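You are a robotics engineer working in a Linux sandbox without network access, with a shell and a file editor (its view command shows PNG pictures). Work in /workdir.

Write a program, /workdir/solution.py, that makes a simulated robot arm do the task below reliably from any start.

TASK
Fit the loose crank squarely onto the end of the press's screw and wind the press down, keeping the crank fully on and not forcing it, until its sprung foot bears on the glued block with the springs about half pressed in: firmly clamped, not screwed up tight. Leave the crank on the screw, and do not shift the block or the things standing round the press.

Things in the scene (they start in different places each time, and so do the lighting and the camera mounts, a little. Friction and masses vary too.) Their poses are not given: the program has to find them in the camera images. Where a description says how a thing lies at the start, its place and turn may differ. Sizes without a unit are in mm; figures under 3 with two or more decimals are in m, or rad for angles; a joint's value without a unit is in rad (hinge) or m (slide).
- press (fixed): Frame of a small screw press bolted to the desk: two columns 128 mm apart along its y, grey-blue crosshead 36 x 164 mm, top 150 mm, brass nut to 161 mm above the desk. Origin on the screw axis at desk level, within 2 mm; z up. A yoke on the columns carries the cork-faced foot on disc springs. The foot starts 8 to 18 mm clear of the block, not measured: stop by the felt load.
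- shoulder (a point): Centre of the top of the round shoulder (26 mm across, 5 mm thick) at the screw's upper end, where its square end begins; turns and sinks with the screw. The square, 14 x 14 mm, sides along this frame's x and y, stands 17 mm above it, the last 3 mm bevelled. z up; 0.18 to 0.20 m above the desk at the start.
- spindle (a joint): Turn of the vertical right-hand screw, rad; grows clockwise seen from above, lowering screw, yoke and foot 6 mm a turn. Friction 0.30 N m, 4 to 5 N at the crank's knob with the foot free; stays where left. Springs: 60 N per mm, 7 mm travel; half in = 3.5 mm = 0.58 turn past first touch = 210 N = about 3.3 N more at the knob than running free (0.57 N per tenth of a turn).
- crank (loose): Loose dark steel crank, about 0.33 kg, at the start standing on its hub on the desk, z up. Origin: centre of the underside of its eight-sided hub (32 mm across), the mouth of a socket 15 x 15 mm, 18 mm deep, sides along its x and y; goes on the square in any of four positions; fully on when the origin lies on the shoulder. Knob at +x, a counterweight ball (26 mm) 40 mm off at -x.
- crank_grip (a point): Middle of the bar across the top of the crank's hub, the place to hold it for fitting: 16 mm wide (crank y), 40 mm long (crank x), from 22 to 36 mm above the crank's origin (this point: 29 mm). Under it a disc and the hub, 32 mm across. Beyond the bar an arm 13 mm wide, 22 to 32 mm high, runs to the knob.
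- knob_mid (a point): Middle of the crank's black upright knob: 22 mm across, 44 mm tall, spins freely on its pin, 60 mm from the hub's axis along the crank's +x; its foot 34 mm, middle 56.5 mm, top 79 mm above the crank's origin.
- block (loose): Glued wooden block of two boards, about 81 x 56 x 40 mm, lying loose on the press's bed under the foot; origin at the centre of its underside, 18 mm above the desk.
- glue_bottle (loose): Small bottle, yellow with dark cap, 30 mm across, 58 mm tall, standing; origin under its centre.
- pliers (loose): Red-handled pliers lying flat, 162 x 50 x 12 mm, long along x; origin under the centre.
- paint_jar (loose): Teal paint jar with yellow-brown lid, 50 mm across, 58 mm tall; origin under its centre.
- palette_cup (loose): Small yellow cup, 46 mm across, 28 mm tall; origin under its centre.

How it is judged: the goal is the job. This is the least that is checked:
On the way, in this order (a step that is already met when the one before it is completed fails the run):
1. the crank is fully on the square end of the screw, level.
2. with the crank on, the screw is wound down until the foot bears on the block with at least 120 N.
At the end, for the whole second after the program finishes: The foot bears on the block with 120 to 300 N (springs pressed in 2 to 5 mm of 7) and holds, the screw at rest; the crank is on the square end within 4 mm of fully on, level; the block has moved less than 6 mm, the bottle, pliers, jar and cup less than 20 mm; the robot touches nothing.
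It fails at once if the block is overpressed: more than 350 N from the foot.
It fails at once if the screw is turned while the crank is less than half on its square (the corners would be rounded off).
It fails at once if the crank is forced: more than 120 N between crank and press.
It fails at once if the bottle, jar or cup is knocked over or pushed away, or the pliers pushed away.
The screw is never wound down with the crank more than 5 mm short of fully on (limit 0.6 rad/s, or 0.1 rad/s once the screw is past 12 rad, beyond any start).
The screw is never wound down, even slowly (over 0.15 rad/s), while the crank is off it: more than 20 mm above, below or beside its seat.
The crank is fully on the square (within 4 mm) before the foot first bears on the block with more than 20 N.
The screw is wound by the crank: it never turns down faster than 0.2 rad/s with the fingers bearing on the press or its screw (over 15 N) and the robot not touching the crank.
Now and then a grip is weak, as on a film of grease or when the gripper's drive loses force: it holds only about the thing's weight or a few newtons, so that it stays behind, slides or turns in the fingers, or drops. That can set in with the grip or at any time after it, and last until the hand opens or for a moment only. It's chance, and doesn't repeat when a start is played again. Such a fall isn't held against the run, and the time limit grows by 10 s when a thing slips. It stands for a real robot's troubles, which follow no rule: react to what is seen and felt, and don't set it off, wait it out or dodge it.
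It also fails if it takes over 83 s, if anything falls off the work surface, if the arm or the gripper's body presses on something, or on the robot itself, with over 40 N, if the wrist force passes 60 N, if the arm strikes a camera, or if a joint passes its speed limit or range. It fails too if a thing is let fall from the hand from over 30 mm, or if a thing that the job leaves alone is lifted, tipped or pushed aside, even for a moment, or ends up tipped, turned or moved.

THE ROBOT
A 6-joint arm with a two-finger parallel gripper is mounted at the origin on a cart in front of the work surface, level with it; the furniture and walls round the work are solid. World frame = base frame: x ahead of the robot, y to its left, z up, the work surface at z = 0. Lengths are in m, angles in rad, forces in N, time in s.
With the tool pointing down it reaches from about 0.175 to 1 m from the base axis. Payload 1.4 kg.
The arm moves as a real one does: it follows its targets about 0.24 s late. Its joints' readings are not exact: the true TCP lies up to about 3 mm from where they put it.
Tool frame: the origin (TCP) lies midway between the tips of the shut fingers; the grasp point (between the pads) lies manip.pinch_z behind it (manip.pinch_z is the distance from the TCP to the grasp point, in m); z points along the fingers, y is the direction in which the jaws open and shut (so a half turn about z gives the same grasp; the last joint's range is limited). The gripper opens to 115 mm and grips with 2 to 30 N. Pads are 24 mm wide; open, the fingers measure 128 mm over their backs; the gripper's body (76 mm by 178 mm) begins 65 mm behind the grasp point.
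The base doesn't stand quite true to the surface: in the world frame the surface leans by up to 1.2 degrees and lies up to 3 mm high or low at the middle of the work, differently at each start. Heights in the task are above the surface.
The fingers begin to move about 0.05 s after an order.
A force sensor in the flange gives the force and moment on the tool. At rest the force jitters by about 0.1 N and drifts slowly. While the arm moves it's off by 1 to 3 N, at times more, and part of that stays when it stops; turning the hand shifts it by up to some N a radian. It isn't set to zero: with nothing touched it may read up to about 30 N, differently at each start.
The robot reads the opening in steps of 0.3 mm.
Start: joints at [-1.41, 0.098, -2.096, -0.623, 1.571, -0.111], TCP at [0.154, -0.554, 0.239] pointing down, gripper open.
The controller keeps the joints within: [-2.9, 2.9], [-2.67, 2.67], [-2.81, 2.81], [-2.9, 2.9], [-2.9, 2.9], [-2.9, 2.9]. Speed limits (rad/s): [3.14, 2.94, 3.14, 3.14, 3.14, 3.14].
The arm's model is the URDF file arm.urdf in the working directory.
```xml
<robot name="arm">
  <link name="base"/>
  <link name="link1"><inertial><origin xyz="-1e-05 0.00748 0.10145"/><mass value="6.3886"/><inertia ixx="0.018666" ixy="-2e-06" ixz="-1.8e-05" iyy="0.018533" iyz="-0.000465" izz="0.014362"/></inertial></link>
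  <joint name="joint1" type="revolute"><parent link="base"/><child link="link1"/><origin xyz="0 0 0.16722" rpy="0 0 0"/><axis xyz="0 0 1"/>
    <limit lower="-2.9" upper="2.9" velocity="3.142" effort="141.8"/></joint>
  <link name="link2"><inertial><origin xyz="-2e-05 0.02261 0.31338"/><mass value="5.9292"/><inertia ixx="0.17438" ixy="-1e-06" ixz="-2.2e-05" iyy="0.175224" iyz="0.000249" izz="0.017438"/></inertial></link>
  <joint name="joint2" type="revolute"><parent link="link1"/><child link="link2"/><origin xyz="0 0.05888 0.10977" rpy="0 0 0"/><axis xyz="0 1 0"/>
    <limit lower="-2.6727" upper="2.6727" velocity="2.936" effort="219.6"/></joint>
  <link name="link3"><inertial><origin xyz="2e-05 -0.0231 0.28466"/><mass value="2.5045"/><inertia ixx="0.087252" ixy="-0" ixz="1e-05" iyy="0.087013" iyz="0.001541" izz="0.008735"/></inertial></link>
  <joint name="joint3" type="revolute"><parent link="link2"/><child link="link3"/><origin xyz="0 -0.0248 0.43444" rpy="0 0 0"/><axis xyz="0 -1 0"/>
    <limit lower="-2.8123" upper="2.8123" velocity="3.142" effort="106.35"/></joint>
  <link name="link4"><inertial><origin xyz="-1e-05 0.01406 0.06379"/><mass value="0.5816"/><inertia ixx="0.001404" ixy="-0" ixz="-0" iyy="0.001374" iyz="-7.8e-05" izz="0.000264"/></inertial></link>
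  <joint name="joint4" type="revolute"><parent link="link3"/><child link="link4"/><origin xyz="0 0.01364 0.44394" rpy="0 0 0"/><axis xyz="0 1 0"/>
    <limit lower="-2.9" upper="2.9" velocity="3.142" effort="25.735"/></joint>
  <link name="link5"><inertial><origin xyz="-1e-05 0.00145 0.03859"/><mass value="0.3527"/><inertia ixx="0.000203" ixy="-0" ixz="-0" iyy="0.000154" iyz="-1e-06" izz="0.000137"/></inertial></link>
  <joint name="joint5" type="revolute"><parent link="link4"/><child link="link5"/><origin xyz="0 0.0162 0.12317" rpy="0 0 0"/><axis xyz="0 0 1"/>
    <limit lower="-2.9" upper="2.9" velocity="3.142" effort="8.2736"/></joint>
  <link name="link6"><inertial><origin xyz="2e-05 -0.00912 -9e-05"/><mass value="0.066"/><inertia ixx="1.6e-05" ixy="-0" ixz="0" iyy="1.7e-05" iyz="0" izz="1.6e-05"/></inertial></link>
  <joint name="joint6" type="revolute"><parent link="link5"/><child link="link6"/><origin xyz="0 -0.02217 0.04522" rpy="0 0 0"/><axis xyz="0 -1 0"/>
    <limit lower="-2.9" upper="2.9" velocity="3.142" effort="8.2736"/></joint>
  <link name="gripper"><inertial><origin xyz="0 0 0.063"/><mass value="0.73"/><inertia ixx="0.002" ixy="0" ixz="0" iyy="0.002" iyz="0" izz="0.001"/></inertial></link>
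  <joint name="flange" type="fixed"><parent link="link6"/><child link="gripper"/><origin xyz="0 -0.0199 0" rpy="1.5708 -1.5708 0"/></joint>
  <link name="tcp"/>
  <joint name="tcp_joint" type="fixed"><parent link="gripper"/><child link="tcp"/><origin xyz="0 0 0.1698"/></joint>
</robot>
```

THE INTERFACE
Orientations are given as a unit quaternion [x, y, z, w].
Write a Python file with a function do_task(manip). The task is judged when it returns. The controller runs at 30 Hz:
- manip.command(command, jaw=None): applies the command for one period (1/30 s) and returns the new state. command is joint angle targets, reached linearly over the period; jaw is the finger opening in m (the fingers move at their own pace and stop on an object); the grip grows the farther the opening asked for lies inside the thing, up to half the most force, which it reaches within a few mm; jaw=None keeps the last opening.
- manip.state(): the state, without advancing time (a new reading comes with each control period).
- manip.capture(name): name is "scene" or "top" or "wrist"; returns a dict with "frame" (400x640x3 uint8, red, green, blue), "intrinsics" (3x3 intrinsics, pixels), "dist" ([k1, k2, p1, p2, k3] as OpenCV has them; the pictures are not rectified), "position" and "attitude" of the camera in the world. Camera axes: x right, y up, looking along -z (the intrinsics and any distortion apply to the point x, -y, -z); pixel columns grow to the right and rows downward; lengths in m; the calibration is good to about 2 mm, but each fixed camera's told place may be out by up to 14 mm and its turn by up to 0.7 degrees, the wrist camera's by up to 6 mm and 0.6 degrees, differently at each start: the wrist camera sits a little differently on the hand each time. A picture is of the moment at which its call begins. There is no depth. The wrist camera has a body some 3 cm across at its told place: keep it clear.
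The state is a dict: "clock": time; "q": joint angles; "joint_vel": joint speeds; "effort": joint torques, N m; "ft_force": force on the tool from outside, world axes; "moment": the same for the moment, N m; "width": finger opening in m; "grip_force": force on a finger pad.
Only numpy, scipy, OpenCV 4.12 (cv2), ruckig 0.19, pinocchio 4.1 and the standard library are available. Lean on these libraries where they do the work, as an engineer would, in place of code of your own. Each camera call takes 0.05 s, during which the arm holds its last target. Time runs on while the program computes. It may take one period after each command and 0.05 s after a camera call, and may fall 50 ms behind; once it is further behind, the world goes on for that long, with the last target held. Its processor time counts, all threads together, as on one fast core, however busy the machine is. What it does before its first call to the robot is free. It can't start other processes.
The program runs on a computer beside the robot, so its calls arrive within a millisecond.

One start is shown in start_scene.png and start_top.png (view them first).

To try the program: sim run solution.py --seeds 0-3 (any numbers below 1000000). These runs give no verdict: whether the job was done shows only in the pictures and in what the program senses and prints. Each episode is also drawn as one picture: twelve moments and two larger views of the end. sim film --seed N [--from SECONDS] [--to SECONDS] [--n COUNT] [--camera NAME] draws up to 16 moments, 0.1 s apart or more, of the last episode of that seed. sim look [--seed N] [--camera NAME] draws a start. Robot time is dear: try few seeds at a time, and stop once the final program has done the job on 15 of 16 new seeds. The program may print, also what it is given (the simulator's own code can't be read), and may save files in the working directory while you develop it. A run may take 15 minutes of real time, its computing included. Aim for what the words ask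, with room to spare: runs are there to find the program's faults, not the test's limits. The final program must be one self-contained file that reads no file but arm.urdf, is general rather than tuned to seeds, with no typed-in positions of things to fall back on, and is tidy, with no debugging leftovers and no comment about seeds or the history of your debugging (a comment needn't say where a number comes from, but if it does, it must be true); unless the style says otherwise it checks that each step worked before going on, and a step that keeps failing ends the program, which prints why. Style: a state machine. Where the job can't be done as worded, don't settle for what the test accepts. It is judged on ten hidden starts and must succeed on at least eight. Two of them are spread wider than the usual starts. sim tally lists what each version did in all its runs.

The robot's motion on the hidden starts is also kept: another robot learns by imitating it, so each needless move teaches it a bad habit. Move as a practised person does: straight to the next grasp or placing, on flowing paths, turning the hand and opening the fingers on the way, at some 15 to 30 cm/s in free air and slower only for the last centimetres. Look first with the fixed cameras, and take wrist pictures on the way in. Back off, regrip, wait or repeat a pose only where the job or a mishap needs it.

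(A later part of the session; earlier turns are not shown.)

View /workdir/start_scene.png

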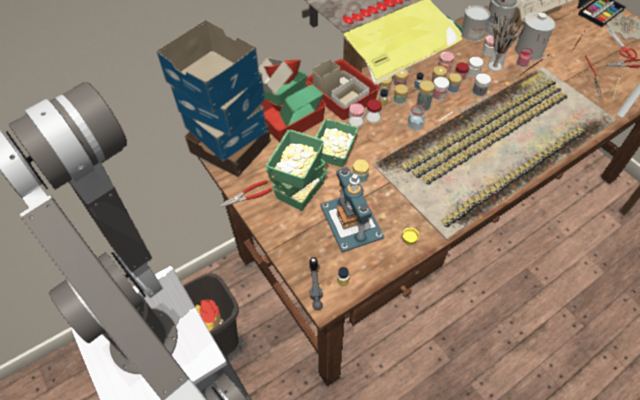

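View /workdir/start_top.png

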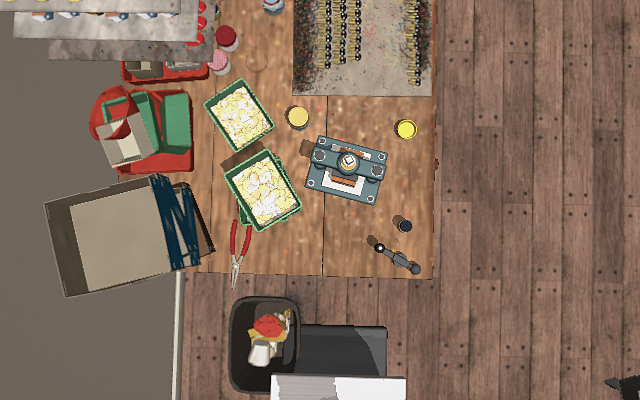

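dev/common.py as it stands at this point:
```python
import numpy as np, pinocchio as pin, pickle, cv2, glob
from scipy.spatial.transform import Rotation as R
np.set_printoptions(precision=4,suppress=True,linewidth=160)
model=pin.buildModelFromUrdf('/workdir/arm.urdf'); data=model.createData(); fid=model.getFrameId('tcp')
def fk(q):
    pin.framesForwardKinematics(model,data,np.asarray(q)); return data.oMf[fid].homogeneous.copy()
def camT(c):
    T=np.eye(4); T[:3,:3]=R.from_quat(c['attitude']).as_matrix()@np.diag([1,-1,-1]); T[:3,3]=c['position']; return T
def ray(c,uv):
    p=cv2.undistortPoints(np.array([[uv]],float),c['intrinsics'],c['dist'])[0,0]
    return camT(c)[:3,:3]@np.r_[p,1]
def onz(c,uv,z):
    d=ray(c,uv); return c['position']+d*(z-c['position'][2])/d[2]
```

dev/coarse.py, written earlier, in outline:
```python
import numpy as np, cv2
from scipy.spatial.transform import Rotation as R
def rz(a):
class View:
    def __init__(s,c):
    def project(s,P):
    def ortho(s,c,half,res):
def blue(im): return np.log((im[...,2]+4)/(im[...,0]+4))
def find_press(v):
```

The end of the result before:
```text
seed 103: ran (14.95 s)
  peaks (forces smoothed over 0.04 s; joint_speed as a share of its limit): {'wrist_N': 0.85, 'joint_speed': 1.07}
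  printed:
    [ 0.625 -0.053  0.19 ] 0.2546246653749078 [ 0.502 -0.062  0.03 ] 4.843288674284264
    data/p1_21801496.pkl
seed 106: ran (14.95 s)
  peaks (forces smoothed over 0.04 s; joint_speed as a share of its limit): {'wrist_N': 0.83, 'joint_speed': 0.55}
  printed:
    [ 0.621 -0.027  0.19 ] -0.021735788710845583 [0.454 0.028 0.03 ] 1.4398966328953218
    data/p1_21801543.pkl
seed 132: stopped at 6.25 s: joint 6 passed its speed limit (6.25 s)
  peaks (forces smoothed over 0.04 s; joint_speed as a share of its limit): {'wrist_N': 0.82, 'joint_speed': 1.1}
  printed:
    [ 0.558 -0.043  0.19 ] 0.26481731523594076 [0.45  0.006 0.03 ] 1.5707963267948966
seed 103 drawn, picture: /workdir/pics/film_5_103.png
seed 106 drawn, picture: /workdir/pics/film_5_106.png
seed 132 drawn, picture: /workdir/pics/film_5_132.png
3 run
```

```bash
cd /workdir/dev; python -c "
from common import *
d=pickle.load(open('../data/p1_21801496.pkl','rb')); ims=[c['frame'][...,::-1] for c in d['pics'][1:]]
print(len(ims)); ims+=[ims[0]*0]*3
cv2.imwrite('/tmp/m.png',np.vstack([np.hstack(ims[i:i+3]) for i in range(0,12,3)]))
d=pickle.load(open('../data/p1_21801543.pkl','rb')); ims=[c['frame'][...,::-1] for c in d['pics'][1:]]
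cv2.imwrite('/tmp/m2.png',np.vstack([np.hstack(ims[i:i+3]) for i in range(0,12,3)]))"
```

View /tmp/m.png

View /tmp/m2.png

View /workdir/pics/film_5_132.png

```text
12
```

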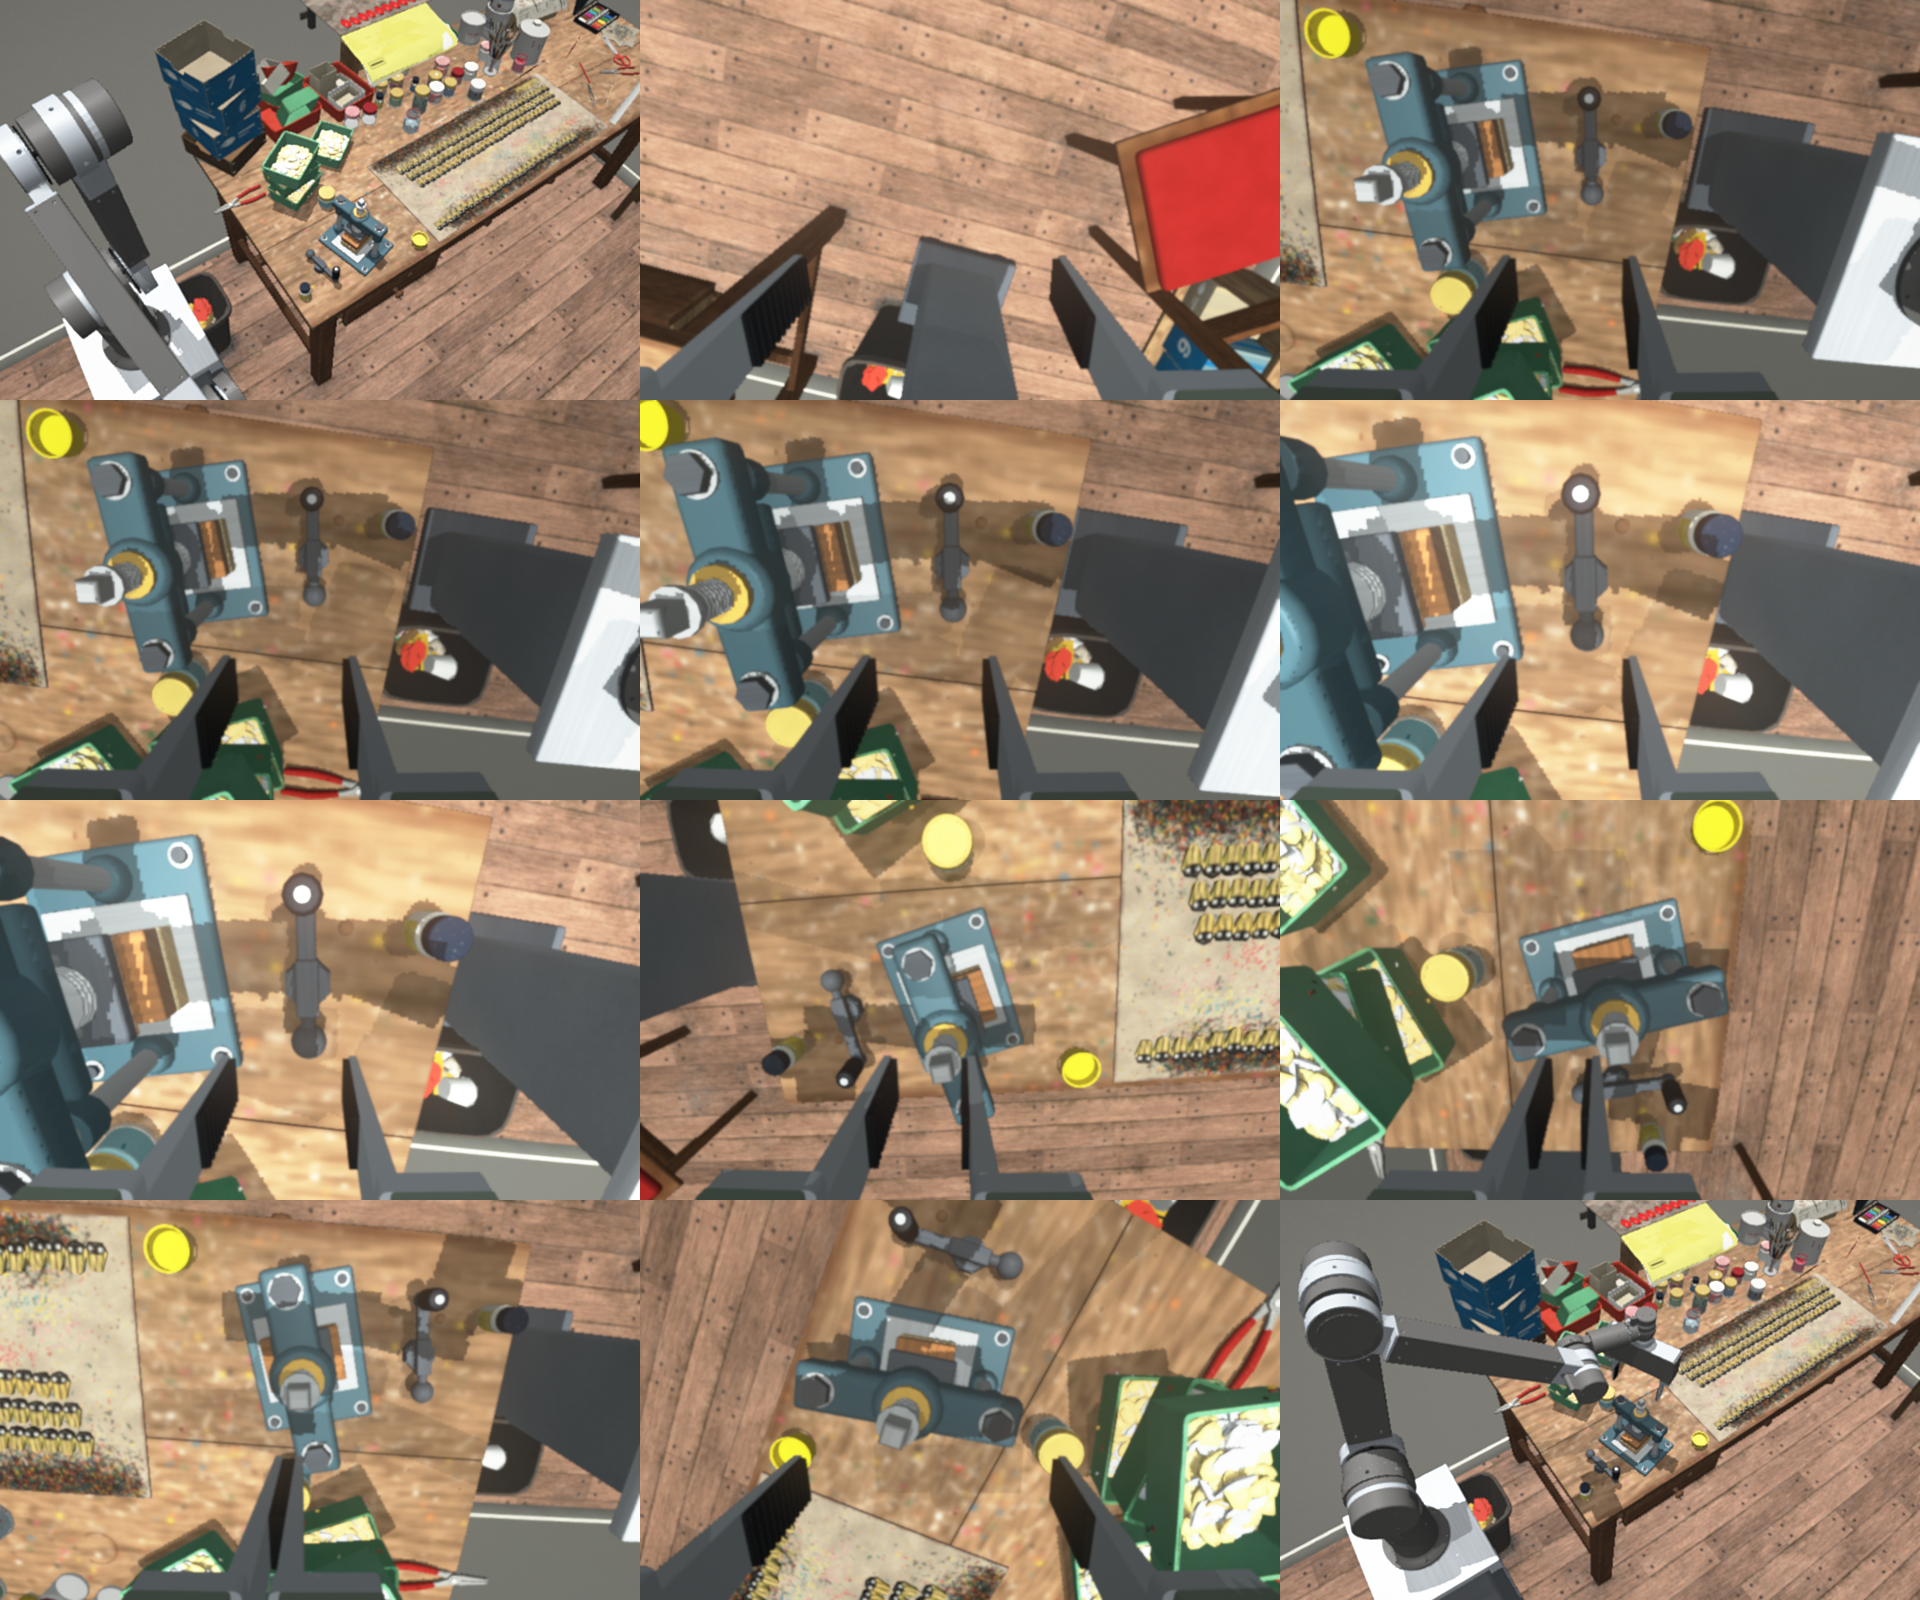

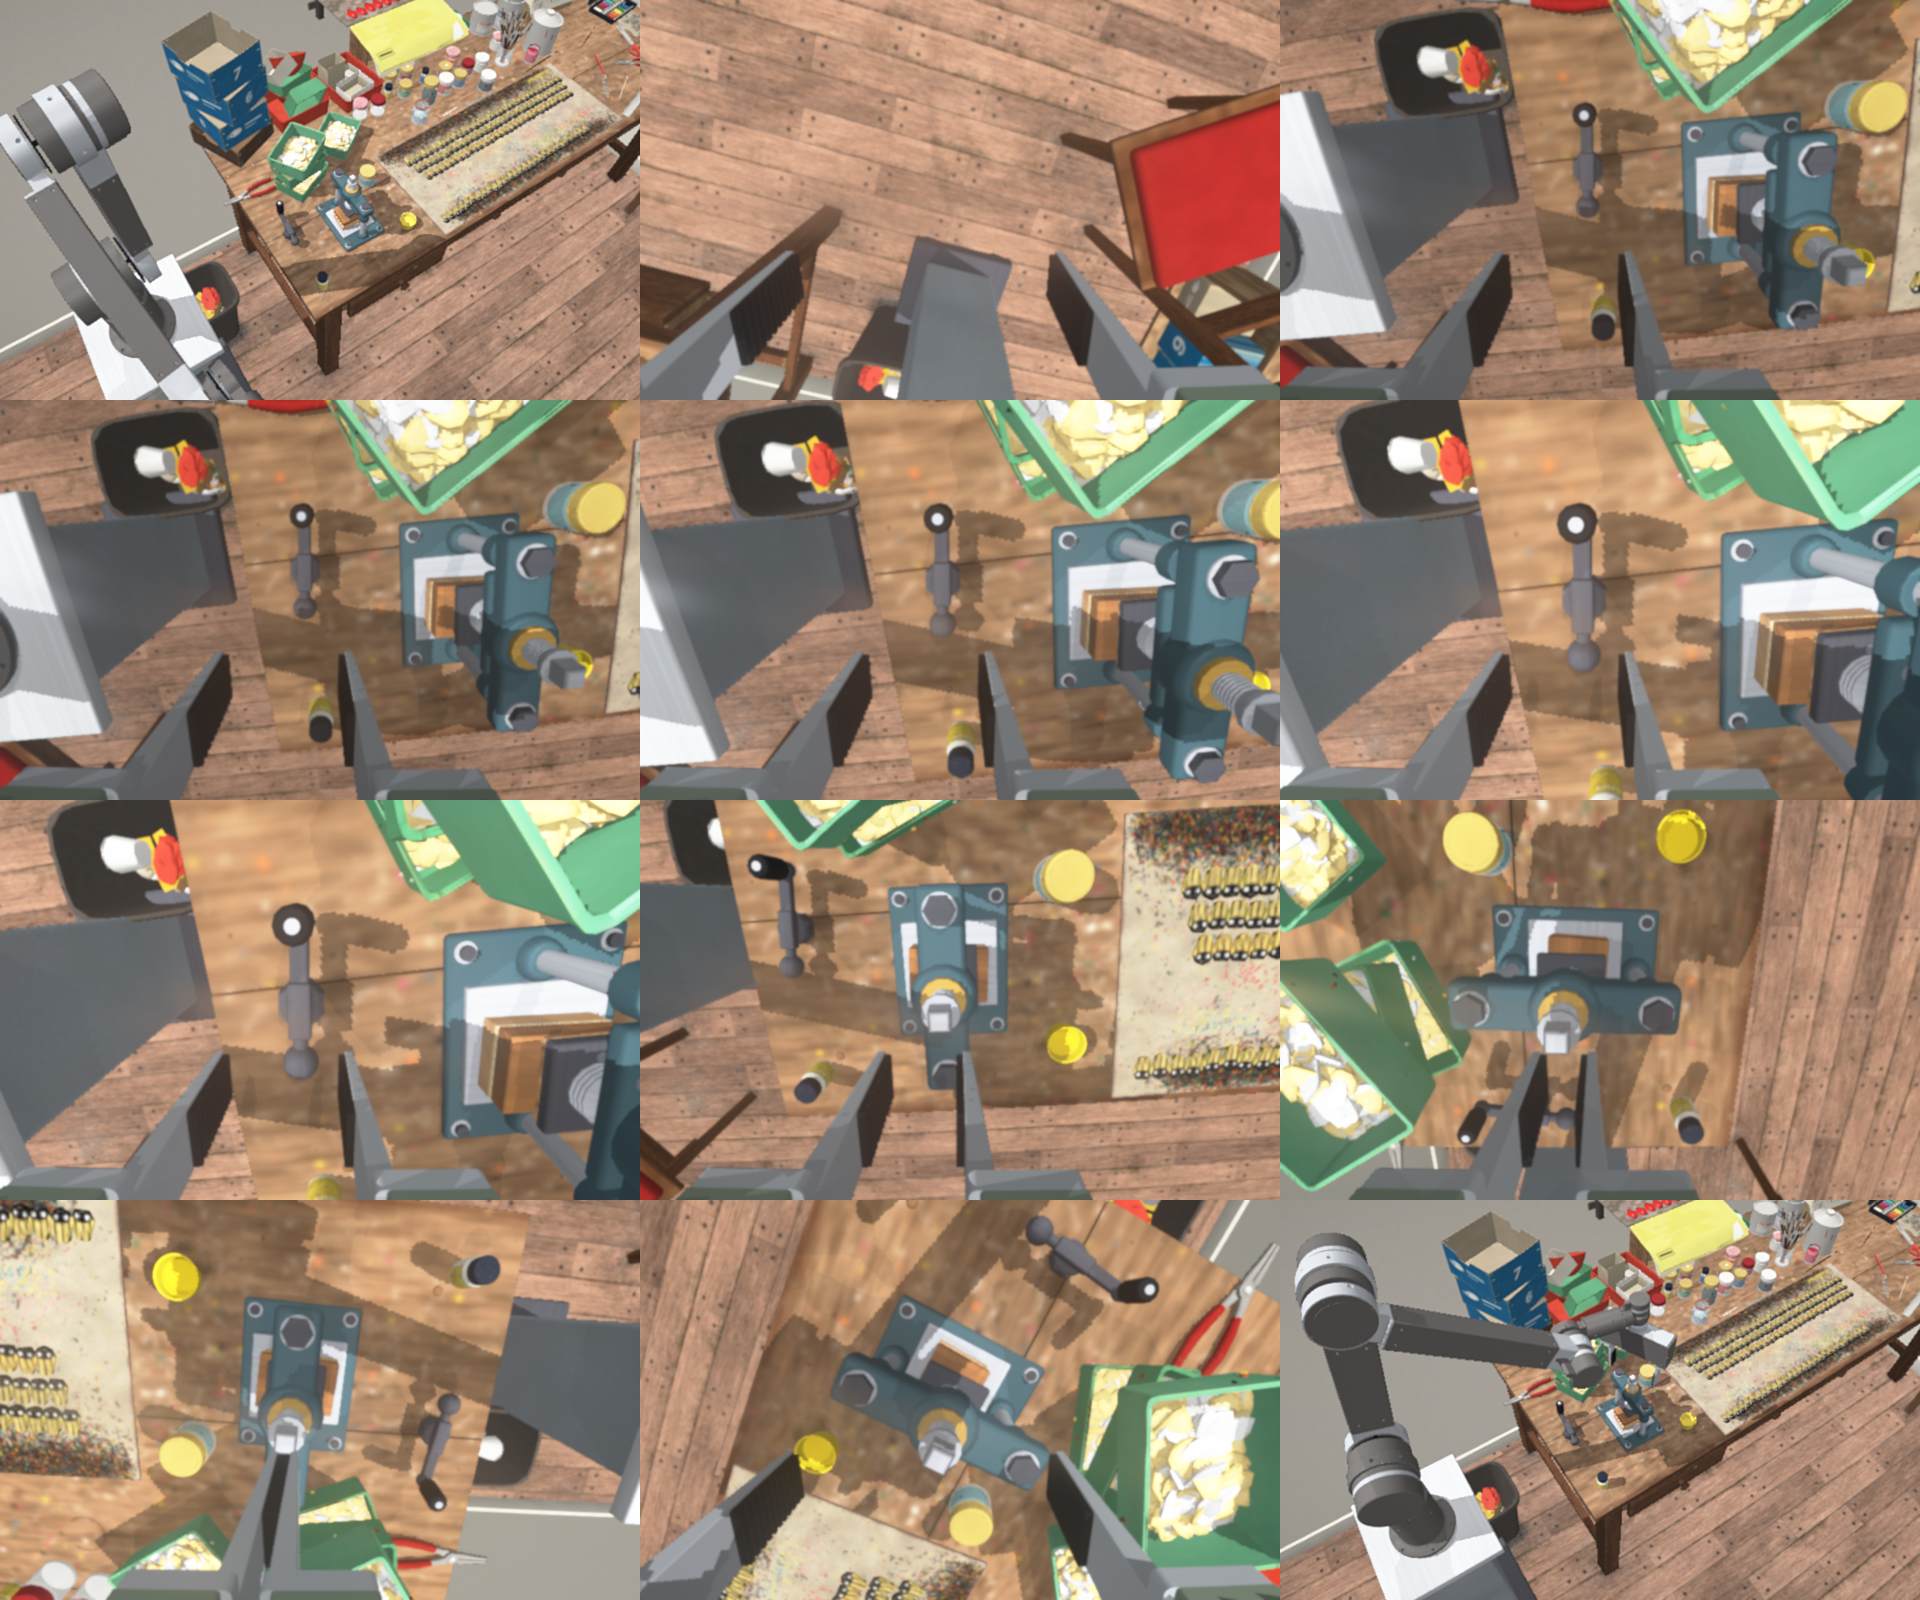

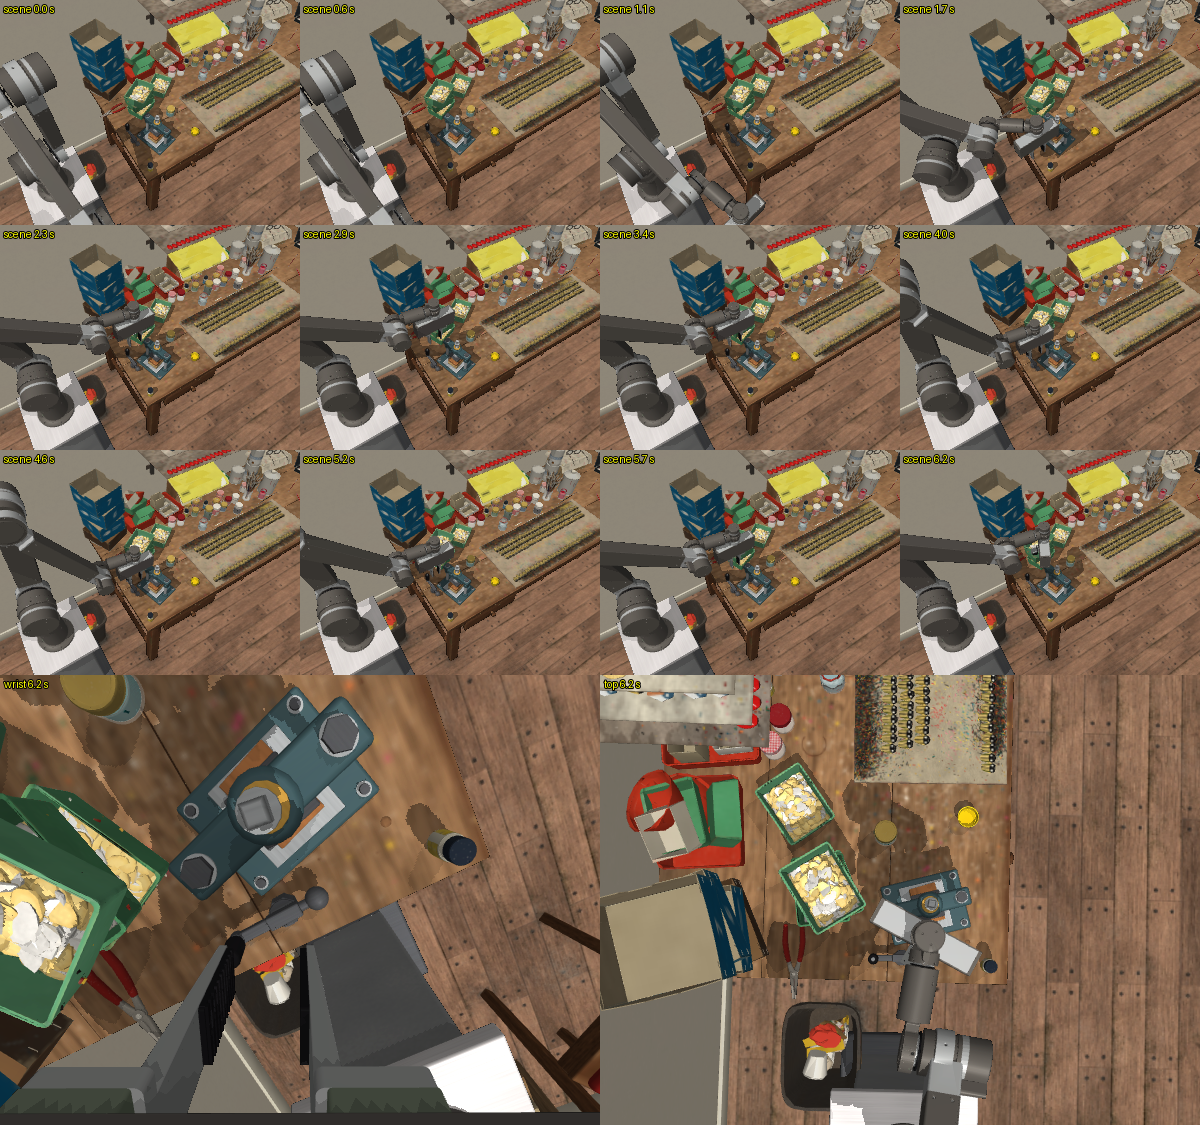

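```bash
cd /workdir/dev; python -c "
from common import *; from coarse import *
rows=[]
for f,p in (('21801496',[.625,-.053,.195]),('21801543',[.621,-.027,.195])):
    d=pickle.load(open(f'../data/p1_{f}.pkl','rb')); row=[]
    for i in (3,8,9,10,11):
        c=d['pics'][i]; u=View(c).project(np.array(p))
        row.append(cv2.resize(cv2.getRectSubPix(c['frame'],(90,90),tuple(u))[...,::-1],None,fx=4,fy=4,interpolation=cv2.INTER_CUBIC))
    rows.append(np.hstack(row))
    c=d['pics'][7]
    a=cv2.resize(c['frame'][60:285,250:350,::-1],None,fx=4,fy=4,interpolation=cv2.INTER_CUBIC)
    b=cv2.resize(c['frame'][235:400,130:480,::-1],None,fx=4,fy=4,interpolation=cv2.INTER_CUBIC)
    b=(255*(b/255)**.6).astype(np.uint8)
    rows.append(np.hstack([a[120:780],b]))
cv2.imwrite('/tmp/m.png',np.vstack(rows))
L=d['log']
for s in L[::8]: print(round(s['clock'],2),s['ft_force'],s['moment'],(fk(s['q'])[:3,3]-fk(s['cmd'])[:3,3])*1000,round(s['width'],4))
"
```

View /tmp/m.png

```text
0.18 [ 0.8045 -1.8653  1.0799] [-0.0102 -0.0001  0.0005] [-0.0115 -0.0183 -0.0029] 0.1151
0.45 [ 0.1926 -2.1912  1.1756] [-0.0097  0.0227  0.009 ] [ -5.8795 -10.8239  -0.9087] 0.0824
0.72 [-0.3498 -2.5994  1.3198] [-0.0282  0.0318  0.0225] [-22.8019 -44.1747  -1.5442] 0.0508
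0.98 [-0.2994 -1.6213  2.0142] [-0.0546  0.0366  0.0628] [-41.4724 -82.8977  -1.7546] 0.0499
1.25 [-3.1366 -4.1838 -0.2205] [-0.0703  0.0362  0.0853] [ -52.1399 -107.5536   -1.3611] 0.0499
1.52 [-2.1696 -5.1053  2.2737] [-0.0684  0.0477  0.1012] [ -51.1436 -109.7252   -0.6751] 0.0499
1.78 [ 0.8198 -5.7745 -0.159 ] [-0.0707  0.015   0.0747] [-41.0405 -87.4524  -0.816 ] 0.0499
2.05 [ 1.0468 -6.0802  0.581 ] [-0.0798 -0.0047  0.0264] [-23.6218 -49.0496  -0.4345] 0.0499
2.32 [-0.9675 -7.1142  1.0009] [-0.0839 -0.0073 -0.0087] [ -7.2337 -13.1312  -0.4076] 0.0499
2.58 [ 0.2785 -7.5454  1.139 ] [-0.131  -0.0136  0.0013] [-1.2305 -2.0138  0.0796] 0.0499
2.85 [ 0.0152 -7.7038  0.8532] [-0.1158 -0.0171 -0.0048] [-0.2666 -0.5946  0.1359] 0.0499
3.17 [ 0.4401 -7.7828  1.4018] [-0.1192 -0.0097 -0.0044] [ 0.7996 -0.1439 16.7582] 0.0499
3.48 [ 1.6541 -7.0293  1.5482] [-0.1352 -0.0124  0.0023] [ 0.864  -0.0654 47.8035] 0.0499
3.8 [-0.591  -7.6025  1.2641] [-0.1254 -0.0055 -0.0135] [-0.3015  0.0258 33.6066] 0.0499
4.12 [-0.4676 -6.9992  0.8697] [-0.1167 -0.004  -0.0031] [-1.2522  0.1051  3.2173] 0.0499
4.38 [ 0.4419 -6.9519  1.7576] [-0.1231 -0.0053 -0.0107] [ 0.6355 -0.0443  1.7215] 0.0499
4.7 [ 0.079  -7.4337  1.2931] [-0.13   -0.006  -0.0026] [ 0.1508 -0.0018 -1.8684] 0.0465
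4.97 [ 0.9113 -7.5796  0.9423] [-0.1107  0.0002  0.0064] [ -2.6482   0.2116 -51.2818] 0.0301
5.23 [-0.1258 -7.388   1.8874] [-0.1278 -0.0044 -0.0121] [  0.447   -0.0278 -59.6103] 0.0301
5.5 [-0.5373 -6.9112  1.3187] [-0.1269 -0.0061 -0.0071] [ 1.6586 -0.0057 -9.2183] 0.0301
5.77 [-0.7277 -7.0291  1.3742] [-0.1018  0.0086 -0.0072] [-14.2645   5.09    -2.9135] 0.0301
6.03 [-1.1834 -6.3394  0.3263] [-0.1202  0.0183 -0.0089] [-35.793   12.1023  -2.5261] 0.0301
6.3 [-0.1591 -7.5116  1.8583] [-0.112   0.0092 -0.0047] [-45.3592  15.2388  -3.1691] 0.0301
6.57 [-0.0312 -7.1955  1.7328] [-0.1359 -0.0237 -0.0216] [-33.7183  11.4429  -2.9111] 0.0301
6.83 [ 1.0907 -6.9021  1.2476] [-0.1244 -0.0272 -0.0279] [-11.3305   3.8648  -2.3255] 0.0301
7.1 [ 0.0955 -7.6851  1.3546] [-0.119   0.0009 -0.0166] [-1.8378  0.6423 -0.1894] 0.0301
7.37 [-0.1759 -6.7935  1.6208] [-0.1259 -0.0045 -0.032 ] [-0.4234  0.1936  0.264 ] 0.0301
7.68 [ 0.0369 -6.6504  1.3304] [-0.1023 -0.0035 -0.017 ] [-0.0927  0.0375  0.7114] 0.0166
7.95 [-0.6275 -6.7966  0.6571] [-0.1058 -0.005   0.0007] [ 0.3368 -0.0417  4.3667] 0.0161
8.22 [-0.4066 -5.6717  0.4591] [-0.1154 -0.0003  0.0444] [ 0.4334 -0.0509  7.1874] 0.0161
8.48 [-1.1157 -5.518   1.1073] [-0.1077  0.0445  0.0728] [ 0.3889 -0.0423  6.9576] 0.0161
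8.75 [-0.8032 -5.111   1.7993] [-0.0839  0.0432  0.1035] [ 0.3194 -0.0334  3.9351] 0.0161
9.02 [-2.0108 -4.2731  1.607 ] [-0.0678  0.0549  0.0968] [ 0.3139 -0.0335  1.0536] 0.0161
9.28 [-1.6422 -4.1246  1.4021] [-0.0508  0.0567  0.0984] [ 0.1565 -0.0232  0.3309] 0.0161
9.6 [-1.3864 -4.0459  1.602 ] [-0.057   0.0572  0.0836] [0.0385 0.0055 0.0155] 0.0126
9.87 [-1.1156 -4.2934  1.2225] [-0.0636  0.0577  0.1017] [ 0.0171  0.0088 -2.3988] 0.0006
10.13 [-1.0023 -3.8272  1.8163] [-0.0456  0.045   0.0963] [-0.6436  0.1053 -7.5711] 0.0006
10.4 [ 0.0828 -3.1347  1.9974] [-0.0173  0.0258  0.0652] [-0.4799  0.0783 -8.7844] 0.0006
10.67 [ 1.1016 -2.1964  1.6165] [0.0013 0.0101 0.0229] [-0.3799  0.0632 -6.9842] 0.0006
10.93 [ 0.9579 -2.5008  0.6387] [-0.0156 -0.0069  0.0015] [-0.3205  0.0504 -3.5143] 0.0006
11.2 [ 1.6595 -2.3824  1.0154] [-0.0097 -0.0122 -0.0205] [-0.3784  0.0656 -1.8229] 0.0006
11.47 [ 1.586  -2.0266  0.919 ] [-0.0052 -0.0235 -0.0221] [-0.0442  0.0147 -0.3184] 0.0006
11.78 [ 1.5871 -2.0966  0.7919] [-0.0077 -0.0233 -0.0261] [-0.0204  0.0096  0.6417] 0.023
12.05 [ 0.8826 -2.3098  1.3633] [ 0.0077 -0.0141 -0.0267] [ 0.4358 -0.0559  5.4297] 0.0651
12.32 [ 1.8516 -2.0825  0.6733] [ 0.0083 -0.0331 -0.0614] [ 0.4854 -0.0584  8.4517] 0.1076
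12.58 [ 2.97   -2.3525  0.89  ] [-0.0154 -0.0506 -0.0916] [ 0.4645 -0.0599  8.2108] 0.1151
12.85 [ 3.0667 -2.6699  2.1494] [-0.0181 -0.0641 -0.128 ] [ 0.4091 -0.0529  5.1956] 0.1151
13.12 [ 4.3599 -3.1757  1.4464] [-0.0242 -0.0895 -0.1309] [ 0.4035 -0.052   2.3015] 0.1151
13.38 [ 3.9324 -3.2644  1.2668] [-0.0181 -0.0945 -0.1325] [ 0.1466 -0.0143  0.7071] 0.1151
```

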